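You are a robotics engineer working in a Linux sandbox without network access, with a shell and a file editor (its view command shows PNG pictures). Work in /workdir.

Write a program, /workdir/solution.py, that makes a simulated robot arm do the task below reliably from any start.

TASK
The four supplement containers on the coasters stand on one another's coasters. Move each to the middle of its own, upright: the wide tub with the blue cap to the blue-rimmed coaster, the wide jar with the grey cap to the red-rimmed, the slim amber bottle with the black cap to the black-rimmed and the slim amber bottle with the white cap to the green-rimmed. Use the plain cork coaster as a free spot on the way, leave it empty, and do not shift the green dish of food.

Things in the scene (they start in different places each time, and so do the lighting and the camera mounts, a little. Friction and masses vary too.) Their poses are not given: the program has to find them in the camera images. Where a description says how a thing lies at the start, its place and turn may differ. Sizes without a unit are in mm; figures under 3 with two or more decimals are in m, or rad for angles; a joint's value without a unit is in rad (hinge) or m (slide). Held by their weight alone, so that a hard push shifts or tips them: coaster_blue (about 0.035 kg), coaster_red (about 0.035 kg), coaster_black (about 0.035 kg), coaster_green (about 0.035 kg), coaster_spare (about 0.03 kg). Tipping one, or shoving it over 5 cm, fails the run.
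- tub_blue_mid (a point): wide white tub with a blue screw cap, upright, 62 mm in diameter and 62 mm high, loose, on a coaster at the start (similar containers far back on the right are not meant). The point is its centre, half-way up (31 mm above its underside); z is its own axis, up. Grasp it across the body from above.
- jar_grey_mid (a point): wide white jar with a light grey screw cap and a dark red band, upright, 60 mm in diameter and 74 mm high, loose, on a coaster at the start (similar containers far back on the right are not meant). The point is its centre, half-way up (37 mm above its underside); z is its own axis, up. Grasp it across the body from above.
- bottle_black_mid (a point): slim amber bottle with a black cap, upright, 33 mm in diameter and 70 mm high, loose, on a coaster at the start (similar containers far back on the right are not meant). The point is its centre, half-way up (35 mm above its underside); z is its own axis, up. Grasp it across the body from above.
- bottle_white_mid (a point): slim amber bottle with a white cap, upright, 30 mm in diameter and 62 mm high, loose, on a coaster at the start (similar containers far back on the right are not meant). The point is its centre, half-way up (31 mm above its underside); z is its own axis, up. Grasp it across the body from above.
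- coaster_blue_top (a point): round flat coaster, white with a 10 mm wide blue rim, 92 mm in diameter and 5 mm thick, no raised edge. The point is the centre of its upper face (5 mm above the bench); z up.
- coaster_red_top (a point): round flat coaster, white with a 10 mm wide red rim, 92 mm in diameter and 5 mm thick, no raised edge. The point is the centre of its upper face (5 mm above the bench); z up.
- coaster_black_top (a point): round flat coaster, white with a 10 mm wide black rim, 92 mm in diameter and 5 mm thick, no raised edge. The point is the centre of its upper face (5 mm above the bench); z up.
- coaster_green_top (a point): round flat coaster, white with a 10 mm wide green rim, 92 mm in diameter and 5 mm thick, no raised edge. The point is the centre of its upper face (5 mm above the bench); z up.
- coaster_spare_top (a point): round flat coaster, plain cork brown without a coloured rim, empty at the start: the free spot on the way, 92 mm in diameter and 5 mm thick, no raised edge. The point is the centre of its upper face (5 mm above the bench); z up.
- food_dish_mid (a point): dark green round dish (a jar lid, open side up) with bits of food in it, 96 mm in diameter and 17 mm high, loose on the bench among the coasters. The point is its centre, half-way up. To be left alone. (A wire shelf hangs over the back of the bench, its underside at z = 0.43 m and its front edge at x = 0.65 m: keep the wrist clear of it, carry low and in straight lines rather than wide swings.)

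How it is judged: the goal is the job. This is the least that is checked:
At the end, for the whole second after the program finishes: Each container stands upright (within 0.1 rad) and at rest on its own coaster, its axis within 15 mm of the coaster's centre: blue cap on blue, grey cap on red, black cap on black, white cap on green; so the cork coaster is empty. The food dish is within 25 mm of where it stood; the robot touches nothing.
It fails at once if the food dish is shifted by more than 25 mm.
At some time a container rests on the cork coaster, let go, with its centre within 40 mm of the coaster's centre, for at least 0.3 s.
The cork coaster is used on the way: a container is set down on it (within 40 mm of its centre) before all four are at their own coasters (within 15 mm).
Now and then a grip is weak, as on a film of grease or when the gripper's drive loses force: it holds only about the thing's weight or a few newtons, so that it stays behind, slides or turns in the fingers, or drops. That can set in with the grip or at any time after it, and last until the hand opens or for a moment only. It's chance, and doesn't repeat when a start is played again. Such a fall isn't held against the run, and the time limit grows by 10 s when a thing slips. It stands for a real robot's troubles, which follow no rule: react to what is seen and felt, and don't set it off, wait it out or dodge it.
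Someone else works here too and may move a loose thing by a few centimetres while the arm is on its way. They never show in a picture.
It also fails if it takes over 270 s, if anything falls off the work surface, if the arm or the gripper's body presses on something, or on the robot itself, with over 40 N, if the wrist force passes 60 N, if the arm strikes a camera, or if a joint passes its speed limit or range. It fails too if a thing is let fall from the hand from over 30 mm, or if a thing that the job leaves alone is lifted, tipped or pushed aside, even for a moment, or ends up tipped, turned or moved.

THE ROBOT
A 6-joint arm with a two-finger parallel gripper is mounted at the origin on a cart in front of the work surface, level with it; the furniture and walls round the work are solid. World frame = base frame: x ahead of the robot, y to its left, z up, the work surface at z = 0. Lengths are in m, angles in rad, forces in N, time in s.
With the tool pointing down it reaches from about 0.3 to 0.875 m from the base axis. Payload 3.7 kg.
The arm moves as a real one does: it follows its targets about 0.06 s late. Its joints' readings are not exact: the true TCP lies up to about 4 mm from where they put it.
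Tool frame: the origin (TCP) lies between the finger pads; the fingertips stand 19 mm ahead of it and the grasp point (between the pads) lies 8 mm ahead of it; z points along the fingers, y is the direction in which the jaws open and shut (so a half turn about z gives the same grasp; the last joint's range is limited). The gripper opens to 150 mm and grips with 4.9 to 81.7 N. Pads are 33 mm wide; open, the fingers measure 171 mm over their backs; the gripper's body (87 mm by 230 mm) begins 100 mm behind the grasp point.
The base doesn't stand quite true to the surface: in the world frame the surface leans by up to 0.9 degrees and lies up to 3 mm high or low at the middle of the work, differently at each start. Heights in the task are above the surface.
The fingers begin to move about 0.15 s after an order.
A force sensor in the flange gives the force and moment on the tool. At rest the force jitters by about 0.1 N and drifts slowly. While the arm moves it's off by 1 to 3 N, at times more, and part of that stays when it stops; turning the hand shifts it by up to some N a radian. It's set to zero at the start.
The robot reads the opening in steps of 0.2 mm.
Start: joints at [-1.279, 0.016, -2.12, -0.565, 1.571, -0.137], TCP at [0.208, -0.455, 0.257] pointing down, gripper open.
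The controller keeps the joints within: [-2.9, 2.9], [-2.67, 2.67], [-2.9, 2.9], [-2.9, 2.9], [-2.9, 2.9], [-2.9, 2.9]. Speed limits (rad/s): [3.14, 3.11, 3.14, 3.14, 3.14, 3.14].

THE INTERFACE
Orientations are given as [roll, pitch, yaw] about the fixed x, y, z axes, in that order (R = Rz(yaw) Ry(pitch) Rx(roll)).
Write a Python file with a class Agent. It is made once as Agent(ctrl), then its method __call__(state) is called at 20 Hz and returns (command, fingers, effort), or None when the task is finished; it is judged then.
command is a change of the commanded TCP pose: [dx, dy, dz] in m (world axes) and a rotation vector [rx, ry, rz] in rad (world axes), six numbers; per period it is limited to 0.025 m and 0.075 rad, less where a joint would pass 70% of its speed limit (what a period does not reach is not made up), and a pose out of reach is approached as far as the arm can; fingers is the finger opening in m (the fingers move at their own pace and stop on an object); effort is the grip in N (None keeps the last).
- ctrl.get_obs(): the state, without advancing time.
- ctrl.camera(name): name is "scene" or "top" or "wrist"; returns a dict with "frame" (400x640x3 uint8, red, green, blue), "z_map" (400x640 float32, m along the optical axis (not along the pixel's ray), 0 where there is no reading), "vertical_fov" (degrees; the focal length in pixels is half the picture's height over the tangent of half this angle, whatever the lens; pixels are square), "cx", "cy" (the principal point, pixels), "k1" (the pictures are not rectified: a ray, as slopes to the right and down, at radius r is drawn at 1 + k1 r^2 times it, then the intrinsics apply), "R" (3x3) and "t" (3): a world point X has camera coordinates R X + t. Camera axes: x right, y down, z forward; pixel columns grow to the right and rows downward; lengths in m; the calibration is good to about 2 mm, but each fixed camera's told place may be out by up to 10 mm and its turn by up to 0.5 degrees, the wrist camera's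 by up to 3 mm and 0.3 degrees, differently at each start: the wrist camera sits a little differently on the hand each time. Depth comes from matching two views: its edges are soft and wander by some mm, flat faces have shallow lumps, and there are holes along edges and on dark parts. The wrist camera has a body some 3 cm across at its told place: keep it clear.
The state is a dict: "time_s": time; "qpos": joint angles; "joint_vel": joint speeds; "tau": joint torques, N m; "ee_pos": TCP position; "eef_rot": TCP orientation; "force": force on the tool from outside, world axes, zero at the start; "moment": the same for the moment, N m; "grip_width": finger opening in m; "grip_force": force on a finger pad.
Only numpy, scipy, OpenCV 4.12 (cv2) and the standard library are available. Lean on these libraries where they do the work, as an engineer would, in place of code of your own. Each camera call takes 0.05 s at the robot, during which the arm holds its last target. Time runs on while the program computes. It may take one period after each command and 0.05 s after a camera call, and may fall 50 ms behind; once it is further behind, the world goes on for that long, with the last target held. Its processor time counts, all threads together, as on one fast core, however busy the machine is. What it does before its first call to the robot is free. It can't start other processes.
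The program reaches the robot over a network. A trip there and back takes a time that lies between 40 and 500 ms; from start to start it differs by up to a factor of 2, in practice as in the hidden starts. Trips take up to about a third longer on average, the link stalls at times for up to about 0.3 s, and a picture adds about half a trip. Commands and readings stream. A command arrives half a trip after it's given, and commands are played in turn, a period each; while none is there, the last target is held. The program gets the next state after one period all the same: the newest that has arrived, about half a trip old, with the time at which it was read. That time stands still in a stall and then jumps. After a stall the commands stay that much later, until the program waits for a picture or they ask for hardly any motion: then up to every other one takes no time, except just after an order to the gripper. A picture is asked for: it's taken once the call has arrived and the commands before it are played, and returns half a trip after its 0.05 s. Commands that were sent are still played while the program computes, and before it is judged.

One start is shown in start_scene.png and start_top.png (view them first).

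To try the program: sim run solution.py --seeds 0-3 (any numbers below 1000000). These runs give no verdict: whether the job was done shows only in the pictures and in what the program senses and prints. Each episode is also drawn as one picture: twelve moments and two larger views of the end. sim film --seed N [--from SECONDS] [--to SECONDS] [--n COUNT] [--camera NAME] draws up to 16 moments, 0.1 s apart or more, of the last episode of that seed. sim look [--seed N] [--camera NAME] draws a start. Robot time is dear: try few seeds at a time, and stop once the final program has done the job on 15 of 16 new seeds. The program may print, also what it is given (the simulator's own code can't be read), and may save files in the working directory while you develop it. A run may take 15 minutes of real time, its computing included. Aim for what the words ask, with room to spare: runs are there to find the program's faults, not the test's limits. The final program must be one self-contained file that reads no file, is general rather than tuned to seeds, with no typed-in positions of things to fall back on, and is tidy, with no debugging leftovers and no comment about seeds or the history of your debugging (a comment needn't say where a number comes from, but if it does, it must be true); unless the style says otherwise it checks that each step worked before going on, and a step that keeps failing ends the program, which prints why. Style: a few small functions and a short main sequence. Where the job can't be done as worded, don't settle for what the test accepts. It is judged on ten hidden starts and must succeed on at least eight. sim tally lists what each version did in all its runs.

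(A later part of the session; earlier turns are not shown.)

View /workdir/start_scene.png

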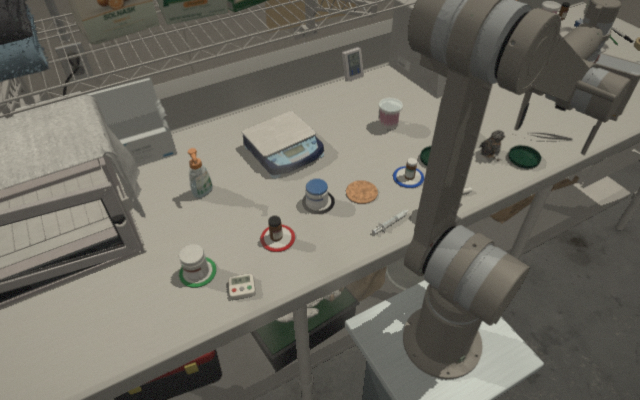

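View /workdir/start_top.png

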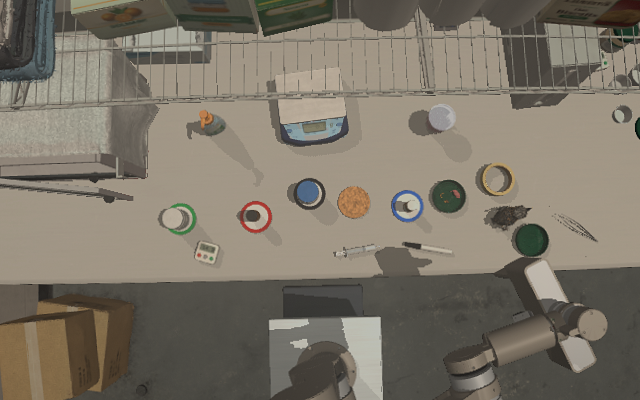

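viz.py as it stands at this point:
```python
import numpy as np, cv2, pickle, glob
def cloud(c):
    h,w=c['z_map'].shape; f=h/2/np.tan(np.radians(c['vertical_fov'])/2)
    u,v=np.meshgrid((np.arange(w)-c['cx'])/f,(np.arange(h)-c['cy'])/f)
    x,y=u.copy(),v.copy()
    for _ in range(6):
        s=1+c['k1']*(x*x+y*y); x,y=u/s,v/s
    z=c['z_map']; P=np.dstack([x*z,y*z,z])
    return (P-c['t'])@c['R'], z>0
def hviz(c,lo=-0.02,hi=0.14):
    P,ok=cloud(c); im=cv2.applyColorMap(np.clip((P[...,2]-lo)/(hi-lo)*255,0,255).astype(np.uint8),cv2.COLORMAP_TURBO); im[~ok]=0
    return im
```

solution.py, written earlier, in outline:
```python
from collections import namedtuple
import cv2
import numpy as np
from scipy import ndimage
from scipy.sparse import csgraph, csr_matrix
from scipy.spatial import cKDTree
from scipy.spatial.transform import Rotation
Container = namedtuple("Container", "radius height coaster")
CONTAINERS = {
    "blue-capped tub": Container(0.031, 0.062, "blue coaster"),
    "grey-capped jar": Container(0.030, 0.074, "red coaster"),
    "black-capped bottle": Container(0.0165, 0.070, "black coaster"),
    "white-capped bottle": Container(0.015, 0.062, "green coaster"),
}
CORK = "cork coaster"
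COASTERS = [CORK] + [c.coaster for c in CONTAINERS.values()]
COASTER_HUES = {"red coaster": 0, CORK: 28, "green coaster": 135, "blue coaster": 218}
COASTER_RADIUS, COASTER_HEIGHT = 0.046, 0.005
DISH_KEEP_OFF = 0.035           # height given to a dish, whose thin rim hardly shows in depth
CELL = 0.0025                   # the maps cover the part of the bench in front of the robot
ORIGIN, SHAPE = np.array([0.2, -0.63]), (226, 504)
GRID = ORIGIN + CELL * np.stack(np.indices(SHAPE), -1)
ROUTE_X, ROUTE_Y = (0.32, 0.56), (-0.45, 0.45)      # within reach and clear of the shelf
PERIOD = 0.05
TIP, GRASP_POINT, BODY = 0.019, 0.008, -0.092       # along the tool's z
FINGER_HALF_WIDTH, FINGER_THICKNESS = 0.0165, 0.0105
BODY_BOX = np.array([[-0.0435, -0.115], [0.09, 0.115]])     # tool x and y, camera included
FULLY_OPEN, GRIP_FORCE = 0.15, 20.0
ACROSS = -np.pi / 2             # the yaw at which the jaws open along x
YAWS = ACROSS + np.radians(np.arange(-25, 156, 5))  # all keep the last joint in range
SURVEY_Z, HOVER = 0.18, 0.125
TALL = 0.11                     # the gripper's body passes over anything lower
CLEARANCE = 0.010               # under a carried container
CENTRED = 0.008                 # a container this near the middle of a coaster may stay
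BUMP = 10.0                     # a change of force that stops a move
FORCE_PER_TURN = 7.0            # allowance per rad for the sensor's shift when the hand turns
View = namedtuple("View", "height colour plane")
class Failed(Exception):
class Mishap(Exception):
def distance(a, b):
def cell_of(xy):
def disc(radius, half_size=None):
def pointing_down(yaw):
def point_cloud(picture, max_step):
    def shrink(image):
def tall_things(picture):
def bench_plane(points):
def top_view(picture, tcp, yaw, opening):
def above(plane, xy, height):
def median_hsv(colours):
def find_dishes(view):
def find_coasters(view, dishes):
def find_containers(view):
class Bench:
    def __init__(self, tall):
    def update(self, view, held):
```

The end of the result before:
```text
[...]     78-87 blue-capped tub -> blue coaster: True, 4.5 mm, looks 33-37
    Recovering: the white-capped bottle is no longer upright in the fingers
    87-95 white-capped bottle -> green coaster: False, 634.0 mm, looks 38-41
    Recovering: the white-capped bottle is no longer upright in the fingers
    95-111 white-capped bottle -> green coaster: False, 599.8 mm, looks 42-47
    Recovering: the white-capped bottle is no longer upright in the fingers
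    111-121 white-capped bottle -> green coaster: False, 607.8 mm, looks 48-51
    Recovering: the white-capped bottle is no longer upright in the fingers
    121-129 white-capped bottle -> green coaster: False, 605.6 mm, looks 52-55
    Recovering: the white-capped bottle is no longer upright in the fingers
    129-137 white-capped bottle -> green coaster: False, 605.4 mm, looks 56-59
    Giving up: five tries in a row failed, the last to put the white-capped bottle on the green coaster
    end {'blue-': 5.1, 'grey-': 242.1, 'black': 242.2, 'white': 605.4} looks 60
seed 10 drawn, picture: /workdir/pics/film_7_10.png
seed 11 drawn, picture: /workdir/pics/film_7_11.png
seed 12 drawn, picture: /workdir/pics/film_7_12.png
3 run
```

```bash
cd /workdir; grep -A1 -E "look (1[1-9]|2[0-9]|3[0-3]|7[0-9]) " d/run_18964018.txt | cut -c1-330; echo; grep -A1 -E "look ([0-9]|1[5-9]|2[0-6]|39|4[01]) " d/run_18964370.txt | cut -c1-330
cat > show.py <<'E'
import sys,pickle,glob,numpy as np,cv2
from solution import *
def load(r): return [p for f in sorted(glob.glob(f'd/run_{r}_*.pics')) for p in pickle.load(open(f,'rb'))]
def col(H):
    im=cv2.applyColorMap(np.clip(np.sqrt(np.clip(np.nan_to_num(H)+0.002,0,1)/0.11)*255,0,255).astype(np.uint8),cv2.COLORMAP_TURBO); im[np.isnan(H)]=0; return im
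if __name__=='__main__':
    from viz import hviz
    rows=[]
    for a in sys.argv[1:]:
        r,ks=a.split(':'); pics=load(r)
        for k in map(int,ks.split(',')):
            c=pics[k]; v=top_view(c,c['tcp'],c['yaw'],c['st']['grip_width'])
            i,j=cell_of(c['tcp']); im=np.pad(col(v.height),((50,50),(50,50),(0,0)))[i:i+100,j:j+100][::-1,::-1]
            f=c['frame'][...,::-1].copy(); cv2.putText(f,str(k),(5,25),0,1,(0,0,255),2)
            rows.append(np.hstack([f,hviz(c,-0.01,0.11),cv2.resize(im,(400,400),interpolation=0)]))
    cv2.imwrite('m.png',np.vstack(rows))
E
python3 show.py 18964018:32,73 18964370:25,40
```

View /workdir/m.png

```text
32.5 look 11 tcp [0.4092 0.2175 0.1291] err [-0.  -0.5  0.6] yaw -1.57 w 0.0931 gf 0.0 F [-1.2 -0.5  0. ] cpu 0.06  
         black-capped bottle[0.4062 0.2183 0.0037] blue coaster[0.4066 0.2189 0.0038] blue-capped tub[0.5464 0.0919 0.0044] green coaster[0.545  0.0942 0.0044] red coaster[0.4673 0.3675 0.0038]
34.5 look 12 tcp [0.4062 0.2183 0.0467] err [ 0.1 -0.5  0.5] yaw -1.57 w 0.0931 gf 0.0 F [-1.5  0.3  0.8] cpu 0.05  
         black-capped bottle[0.4075 0.2175 0.0033] blue coaster[0.4075 0.2184 0.0034] green coaster[0.5457 0.0942 0.004 ]
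37.1 look 13 tcp [0.4075 0.2175 0.0563] err [ 0.4 -0.4  0.9] yaw -1.57 w 0.0323 gf 19.7 F [-1.  -0.1 -1.2] cpu 0.05 held [-0.0025 -0.0013 -0.0422] gap 0.0108 
         black-capped bottle[0.405  0.2162 0.0142] blue coaster[0.4075 0.2179 0.0034] green coaster[0.5457 0.0937 0.0041]
41.1 look 14 tcp [0.3225 0.0012 0.0609] err [ 9.8 -0.1  4.7] yaw -0.35 w 0.0323 gf 19.7 F [ 2.3  0.5 -0.3] cpu 0.05 held [ 0.0088 -0.0037 -0.0388] gap 0.0235 
         black-capped bottle[ 0.3312 -0.0025  0.0222] blue coaster[0.405  0.2115 0.0025] green coaster[0.5427 0.0875 0.0044]
44.6 look 15 tcp [0.3225 0.0012 0.1236] err [14.8  0.1  5.5] yaw -0.35 w 0.0629 gf 0.0 F [1.9 0.2 0.4] cpu 0.05  
         black-capped bottle[ 0.335   0.0008 -0.0011] blue coaster[0.4056 0.2119 0.0027] green coaster[0.5432 0.088  0.0047]
--
46.8 look 16 tcp [0.5464 0.0919 0.1294] err [15.   0.2  5.4] yaw -1.57 w 0.1220 gf 0.0 F [-1.8 -0.2  0.3] cpu 0.08  
         blue-capped tub[0.5502 0.0902 0.0057] green coaster[0.5466 0.0943 0.0057]
49.0 look 17 tcp [0.5502 0.0902 0.0447] err [15.2 -0.   6. ] yaw -1.57 w 0.1220 gf 0.0 F [-1.1  0.1  0.8] cpu 0.09  
         blue-capped tub[0.55   0.0904 0.0053] green coaster[0.5471 0.0928 0.0053]
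51.7 look 18 tcp [0.55   0.0904 0.0543] err [15.3 -0.   6.6] yaw -1.57 w 0.0608 gf 20.0 F [-1.1 -0.  -1.3] cpu 0.09 held [ 0.0118 -0.0002 -0.0391] gap 0.0098 
         blue-capped tub[0.5618 0.0902 0.0152] green coaster[0.5463 0.0919 0.0054]
54.4 look 19 tcp [0.4482 0.1502 0.0561] err [15.4  0.   6.5] yaw -2.01 w 0.0608 gf 20.0 F [-2.   1.1 -1. ] cpu 0.07 held [ 0.0113  0.0019 -0.0391] gap 0.0178 
         blue coaster[0.409  0.2182 0.004 ] blue-capped tub[0.4596 0.1521 0.017 ] green coaster[0.5484 0.0935 0.0047]
57.8 look 20 tcp [0.4482 0.1502 0.1242] err [15.  -0.1  5.8] yaw -2.01 w 0.0920 gf 0.0 F [-2.2  1.3 -0.1] cpu 0.09  
         blue coaster[0.409  0.2192 0.0043] blue-capped tub[ 0.4626  0.1509 -0.0004] green coaster[0.5475 0.0935 0.005 ]
--
60.0 look 21 tcp [0.4626 0.1509 0.1246] err [15.1 -0.1  6. ] yaw -0.96 w 0.1220 gf 0.0 F [-0.   0.1  0.3] cpu 0.05  
         black-capped bottle[ 0.3371  0.0046 -0.0001] blue coaster[0.4056 0.2153 0.0041] blue-capped tub[ 0.4607  0.1491 -0.0004] green coaster[0.5437 0.0908 0.0053]
62.0 look 22 tcp [0.4607 0.1491 0.0386] err [15.2 -0.   6.2] yaw -0.96 w 0.1220 gf 0.0 F [ 0.2 -0.4  0.9] cpu 0.06  
         blue-capped tub[ 0.4613  0.1496 -0.0008] green coaster[0.544  0.0913 0.0049]
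64.7 look 23 tcp [0.4613 0.1496 0.0482] err [15.6  0.1  6.8] yaw -0.96 w 0.0605 gf 20.0 F [-0.   0.5 -1.3] cpu 0.08 held [ 0.0083  0.0068 -0.0381] gap 0.0108 
         blue-capped tub[0.4696 0.1564 0.0101] green coaster[0.5439 0.0913 0.0049]
68.5 look 24 tcp [0.4717 0.1432 0.2331] err [15.5 -0.2  5.9] yaw -0.96 w 0.0605 gf 20.0 F [ 0.4 -0.  -0.6] cpu 0.05 held [ 0.0076  0.0056 -0.0387] gap 0.1941 
         black-capped bottle[0.3354 0.0054 0.0001] blue-capped tub[0.4793 0.1487 0.1945] green coaster[0.5436 0.0916 0.0058]
72.3 look 25 tcp [0.5124 0.1744 0.0556] err [14.9  0.4  5.8] yaw -0.70 w 0.0605 gf 20.0 F [ 1.  -0.1 -1. ] cpu 0.08 held [ 0.0075  0.0043 -0.0385] gap 0.0174 
         blue-capped tub[0.5198 0.1787 0.0171] green coaster[0.5436 0.0905 0.0053]
75.8 look 26 tcp [0.4325 0.2657 0.0587] err [15.  -0.3  6.3] yaw 0.70 w 0.0605 gf 20.0 F [ 3.2  2.7 -0.9] cpu 0.09 held [ 0.0076 -0.0054 -0.0391] gap 0.0159 
         blue-capped tub[0.4401 0.2603 0.0196] green coaster[0.5456 0.0869 0.0059] red coaster[0.4672 0.3587 0.0033] white-capped bottle[0.4652 0.3623 0.0032]
79.5 look 27 tcp [0.3924 0.2454 0.0586] err [15.5  0.   6.3] yaw -1.13 w 0.0605 gf 20.0 F [ 0.2 -0.1 -0.9] cpu 0.06 held [ 0.0079  0.0065 -0.0397] gap 0.0155 
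         blue coaster[0.4057 0.2164 0.0035] blue-capped tub[0.4003 0.2519 0.0189] red coaster[0.4652 0.3645 0.0033]
82.4 look 28 tcp [0.3979 0.2099 0.0587] err [15.1 -0.5  6.3] yaw 0.17 w 0.0605 gf 20.0 F [ 2.4  1.4 -0.4] cpu 0.09 held [ 0.007  -0.0018 -0.0391] gap 0.0161 
         blue coaster[0.4058 0.2119 0.0035] blue-capped tub[0.4048 0.2081 0.0196] green coaster[0.5429 0.0864 0.0055] red coaster[0.4661 0.3599 0.0029]
85.9 look 29 tcp [0.3979 0.2099 0.1235] err [14.9 -0.1  5.7] yaw 0.17 w 0.0920 gf 0.0 F [ 3.1  1.4 -0.1] cpu 0.06  
         blue coaster[0.4054 0.2113 0.0038] blue-capped tub[0.4049 0.2054 0.0039] green coaster[0.5435 0.086  0.0058] red coaster[0.4663 0.3595 0.0032] white-capped bottle[0.4615 0.362  0.003 ]
--
88.8 look 30 tcp [0.3354 0.0054 0.1251] err [15.2 -0.1  6.1] yaw -1.57 w 0.0931 gf 0.0 F [-1.4  0.6  0.6] cpu 0.05  
         black-capped bottle[ 0.3364  0.0035 -0.001 ] cork coaster[ 0.5383 -0.1587  0.0055] green coaster[0.5462 0.0917 0.0048]
90.8 look 31 tcp [0.3364 0.0035 0.042 ] err [15.6 -0.   6.7] yaw -1.57 w 0.0931 gf 0.0 F [-1.3  0.3  0.7] cpu 0.05  
         black-capped bottle[ 0.3366  0.0025 -0.0013]
93.4 look 32 tcp [0.3366 0.0025 0.0517] err [15.4 -0.1  6.2] yaw -1.57 w 0.0323 gf 19.8 F [-1.   0.1 -0.3] cpu 0.07 held [ 0.    -0.    -0.043] gap 0.0099 
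         green coaster[0.5454 0.0917 0.0045]
96.5 look 33 tcp [0.3366 0.0025 0.1237] err [14.7  0.1  5.4] yaw -1.57 w 0.0629 gf 0.0 F [-1.  -0.   0.3] cpu 0.06  
         black-capped bottle[ 0.345   0.0013 -0.001 ] cork coaster[ 0.538  -0.1588  0.0055] green coaster[0.5466 0.0918 0.0048]
--
204.2 look 70 tcp [0.475  0.37   0.1237] err [15.3 -0.1  6.1] yaw -1.57 w 0.0599 gf 0.0 F [-0.9  0.3  1.1] cpu 0.06  
         blue coaster[0.4065 0.2203 0.004 ] red coaster[0.4687 0.3688 0.0041] white-capped bottle[0.4882 0.371  0.0042]
--
205.4 look 71 tcp [0.4882 0.371  0.1292] err [15.3 -0.   6. ] yaw -1.57 w 0.0901 gf 0.0 F [-1.2  0.1  0.3] cpu 0.05  
         blue coaster[0.4064 0.2202 0.0041] red coaster[0.469  0.3683 0.0042] white-capped bottle[0.4888 0.3713 0.0041]
207.5 look 72 tcp [0.4888 0.3713 0.0431] err [15.1 -0.1  5.8] yaw -1.57 w 0.0901 gf 0.0 F [-0.9  0.2  0.7] cpu 0.05  
         blue coaster[0.4076 0.22   0.0037] red coaster[0.4692 0.3683 0.0038] white-capped bottle[0.4876 0.371  0.0037]
210.2 look 73 tcp [0.4876 0.371  0.0527] err [15.5  0.1  6.7] yaw -1.57 w 0.0284 gf 19.9 F [-1.4  0.2 -0.1] cpu 0.06 held [ 0.    -0.    -0.039] gap 0.0098 
         blue coaster[0.408  0.22   0.0038] red coaster[0.469  0.3682 0.0038]
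213.4 look 74 tcp [0.4876 0.371  0.1239] err [15.2 -0.   6. ] yaw -1.57 w 0.0599 gf 0.0 F [-1.4 -0.1  0.7] cpu 0.06  
         blue coaster[0.4067 0.2191 0.0041] red coaster[0.4695 0.3688 0.0042] white-capped bottle[0.5    0.3738 0.0041]
--
214.7 look 75 tcp [0.5    0.3738 0.1291] err [15.2 -0.1  5.9] yaw -1.57 w 0.0901 gf 0.0 F [-1.   0.5  0.6] cpu 0.06  
         blue coaster[0.4066 0.2208 0.0042] red coaster[0.4707 0.369  0.0042] white-capped bottle[0.5    0.3725 0.0042]
216.8 look 76 tcp [0.5    0.3725 0.0432] err [15.2 -0.1  5.9] yaw -1.57 w 0.0901 gf 0.0 F [-0.9 -0.   1. ] cpu 0.06  
         blue coaster[0.4079 0.22   0.0038] red coaster[0.4705 0.3686 0.0038] white-capped bottle[0.5    0.3725 0.0038]
219.3 look 77 tcp [0.5    0.3725 0.0528] err [15.4  0.   6.8] yaw -1.57 w 0.0282 gf 19.9 F [-1.   0.3 -0.3] cpu 0.06 held [ 0.     0.    -0.039] gap 0.0098 
         blue coaster[0.4078 0.22   0.0038] red coaster[0.4699 0.3686 0.0039]
222.5 look 78 tcp [0.5    0.3725 0.124 ] err [15.2 -0.1  6.1] yaw -1.57 w 0.0599 gf 0.0 F [-1.5  0.4  0.4] cpu 0.05  
         blue coaster[0.4068 0.2203 0.0042] red coaster[0.469  0.369  0.0042]
224.1 look 79 tcp [0.44 0.38 0.18] err [14.9  0.1  5.8] yaw -1.57 w 0.1499 gf 0.0 F [-1.3  0.2  0.3] cpu 0.05  
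         blue coaster[0.4062 0.2195 0.0041] red coaster[0.469  0.3688 0.0042]

2.7 look 0 tcp [ 0.44 -0.3   0.18] err [ 0.   0.4 -0.1] yaw -1.57 w 0.1499 gf 0.0 F [-0.9  0.9 -0.3] cpu 0.07  
         blue-capped tub[ 0.5316 -0.3677  0.0146] green coaster[ 0.5321 -0.3692  0.0143] red coaster[ 0.5053 -0.1694  0.0124]
4.5 look 1 tcp [ 0.44 -0.13  0.18] err [-0.1 -0.4  0.9] yaw -1.57 w 0.1499 gf 0.0 F [-0.7  0.9  0.1] cpu 0.08  
         black-capped bottle[ 0.5012 -0.1716  0.0124] red coaster[ 0.5041 -0.1691  0.0121]
6.1 look 2 tcp [0.44 0.04 0.18] err [ 0.1 -0.7  0.8] yaw -1.57 w 0.1499 gf 0.0 F [-0.   0.9  0.2] cpu 0.07  
         black coaster[0.5525 0.0627 0.0111]
7.8 look 3 tcp [0.44 0.21 0.18] err [ 0.4 -0.6  0.6] yaw -1.57 w 0.1499 gf 0.0 F [-0.5  0.5  0.2] cpu 0.05  
         black coaster[0.5513 0.0635 0.0107] cork coaster[0.5134 0.2625 0.0094]
9.3 look 4 tcp [0.44 0.38 0.18] err [ 0.  -0.4  0.4] yaw -1.57 w 0.1499 gf 0.0 F [-0.2  0.7  0.7] cpu 0.07  
         blue coaster[0.4886 0.4127 0.0082] cork coaster[0.5131 0.2625 0.009 ] white-capped bottle[0.4825 0.412  0.0082]
10.3 look 5 tcp [0.47 0.38 0.18] err [ 0.6 -1.1  0.1] yaw -1.57 w 0.1499 gf 0.0 F [-0.4  1.3 -0.4] cpu 0.06  
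         blue coaster[0.4889 0.4133 0.0082] cork coaster[0.5135 0.2625 0.009 ] white-capped bottle[0.4807 0.4119 0.0083]
11.9 look 6 tcp [0.47 0.21 0.18] err [-0.1 -0.5  1. ] yaw -1.57 w 0.1499 gf 0.0 F [-0.1  1.4  0.2] cpu 0.09  
         black coaster[0.5516 0.0632 0.0106] cork coaster[0.5136 0.2625 0.0093]
13.5 look 7 tcp [0.47 0.04 0.18] err [ 0.2 -0.5  0.7] yaw -1.57 w 0.1499 gf 0.0 F [-0.8  1.7  0.1] cpu 0.06  
         black coaster[0.5522 0.0636 0.0111] grey-capped jar[0.5524 0.0616 0.0115]
15.1 look 8 tcp [ 0.47 -0.13  0.18] err [ 0.1 -0.3  0.9] yaw -1.57 w 0.1499 gf 0.0 F [-0.4  0.9  0.4] cpu 0.06  
         black-capped bottle[ 0.5012 -0.1725  0.0123] red coaster[ 0.5043 -0.1689  0.012 ]
16.6 look 9 tcp [ 0.47 -0.3   0.18] err [ 0.1 -0.6  0.3] yaw -1.57 w 0.1499 gf 0.0 F [-0.6  1.5  0.1] cpu 0.08  
         blue-capped tub[ 0.5309 -0.3674  0.0145] green coaster[ 0.5333 -0.3689  0.0142] red coaster[ 0.5041 -0.1695  0.0123]
--
33.1 look 15 tcp [ 0.5309 -0.3674  0.1395] err [-0.  -0.5  0.7] yaw -1.57 w 0.1220 gf 0.0 F [-1.   0.9  0.3] cpu 0.09  
         blue-capped tub[ 0.5334 -0.3677  0.0147] green coaster[ 0.5324 -0.3683  0.0143]
34.9 look 16 tcp [ 0.5334 -0.3677  0.0537] err [ 0.1 -0.4  0.3] yaw -1.57 w 0.1220 gf 0.0 F [-0.4  0.8  0.1] cpu 0.06  
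         blue-capped tub[ 0.5327 -0.3689  0.0149] green coaster[ 0.5322 -0.3696  0.0144]
37.2 look 17 tcp [ 0.5327 -0.3689  0.0639] err [ 0.5 -0.8  1.8] yaw -1.57 w 0.0603 gf 19.9 F [-0.4  0.9 -1.2] cpu 0.08 held [ 0.0001  0.0013 -0.0381] gap 0.0114 
         blue-capped tub[ 0.5328 -0.3676  0.0258] green coaster[ 0.5318 -0.3702  0.0144]
41.9 look 18 tcp [ 0.3999 -0.1813  0.062 ] err [ 0.1 -0.6  0.9] yaw 0.61 w 0.0603 gf 19.9 F [ 2.1 -1.5 -0.9] cpu 0.05 held [-0.0009  0.     -0.039 ] gap 0.0170 
         black-capped bottle[ 0.5005 -0.1735  0.0125] blue-capped tub[ 0.399  -0.1812  0.0229] green coaster[ 0.5297 -0.3709  0.0137] red coaster[ 0.5029 -0.1722  0.0121]
44.3 look 19 tcp [ 0.3209 -0.12    0.0703] err [ 0.3 -0.6  0.8] yaw 0.09 w 0.0603 gf 19.9 F [ 0.9 -1.5 -1. ] cpu 0.07 held [-0.0028  0.0003 -0.0394] gap 0.0266 
         blue-capped tub[ 0.3181 -0.1197  0.0309]
46.3 look 20 tcp [0.3228 0.0297 0.0692] err [ 6.7 -1.7  3.8] yaw 0.00 w 0.0603 gf 19.9 F [ 1.2 -2.  -0.6] cpu 0.06 held [ 0.0058 -0.0016 -0.0356] gap 0.0303 
         blue-capped tub[0.3286 0.028  0.0335]
49.4 look 21 tcp [0.4142 0.2716 0.0574] err [ 9.8 -1.1  5.6] yaw -0.35 w 0.0603 gf 19.9 F [ 0.3 -1.2 -1. ] cpu 0.10 held [ 0.0081  0.     -0.0338] gap 0.0204 
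         blue coaster[0.4879 0.4115 0.0086] blue-capped tub[0.4222 0.2717 0.0236] cork coaster[0.5119 0.2612 0.0092] white-capped bottle[0.5125 0.2625 0.0095]
52.5 look 22 tcp [0.4142 0.2716 0.1281] err [ 9.5 -1.5  5. ] yaw -0.35 w 0.0920 gf 0.0 F [ 0.4 -1.   0.2] cpu 0.09  
         black coaster[0.55   0.0625 0.01  ] blue coaster[0.4875 0.4116 0.0085] blue-capped tub[0.4239 0.2715 0.0035] cork coaster[0.5121 0.2616 0.0091] white-capped bottle[0.5122 0.2632 0.0094]
--
54.1 look 23 tcp [0.4239 0.2715 0.1285] err [ 9.4 -1.7  4.8] yaw -1.05 w 0.1220 gf 0.0 F [-0.5  0.1  0.1] cpu 0.06  
         blue coaster[0.4893 0.4107 0.0086] blue-capped tub[0.4249 0.2724 0.0035] cork coaster[0.5128 0.2624 0.0093] white-capped bottle[0.5125 0.2625 0.0095]
55.9 look 24 tcp [0.4249 0.2724 0.0425] err [ 9.8 -1.5  5.2] yaw -1.05 w 0.1220 gf 0.0 F [-0.4  0.   0.5] cpu 0.08  
         blue-capped tub[0.4236 0.2705 0.0036] cork coaster[0.5128 0.262  0.0094] white-capped bottle[0.5112 0.2631 0.0096]
58.1 look 25 tcp [0.4236 0.2705 0.0526] err [10.2 -1.2  6.1] yaw -1.05 w 0.0601 gf 20.0 F [-0.3 -0.4 -1.6] cpu 0.09 held [ 0.0065  0.0051 -0.0435] gap 0.0059 
         blue-capped tub[0.4301 0.2755 0.0092] cork coaster[0.5135 0.2623 0.0094] white-capped bottle[0.512  0.2633 0.0097]
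60.8 look 26 tcp [0.4236 0.2705 0.1282] err [ 9.5 -1.6  4.8] yaw -1.05 w 0.0920 gf 0.0 F [-0.7  0.2 -0.2] cpu 0.06  
         blue-capped tub[0.4326 0.2758 0.0035] cork coaster[0.5134 0.2622 0.0092] white-capped bottle[0.5128 0.2628 0.0096]
--
90.1 look 39 tcp [0.5139 0.2632 0.0484] err [ 9.6 -1.5  5.1] yaw -1.57 w 0.0901 gf 0.0 F [-0.9  0.6  0.6] cpu 0.05  
         cork coaster[0.514  0.263  0.0094] white-capped bottle[0.5138 0.2625 0.0097]
92.2 look 40 tcp [0.5138 0.2625 0.0587] err [10.  -1.4  6.1] yaw -1.57 w 0.0286 gf 20.0 F [-1.2  1.3 -1. ] cpu 0.05 held [ 0.    -0.    -0.039] gap 0.0103 
         cork coaster[0.5131 0.262  0.0093]
94.9 look 41 tcp [0.5138 0.2625 0.1294] err [ 9.7 -1.5  5.2] yaw -1.57 w 0.0599 gf 0.0 F [-0.4  0.8  0.5] cpu 0.07  
         cork coaster[0.5137 0.2629 0.0093] white-capped bottle[0.5236 0.2631 0.0096]
```

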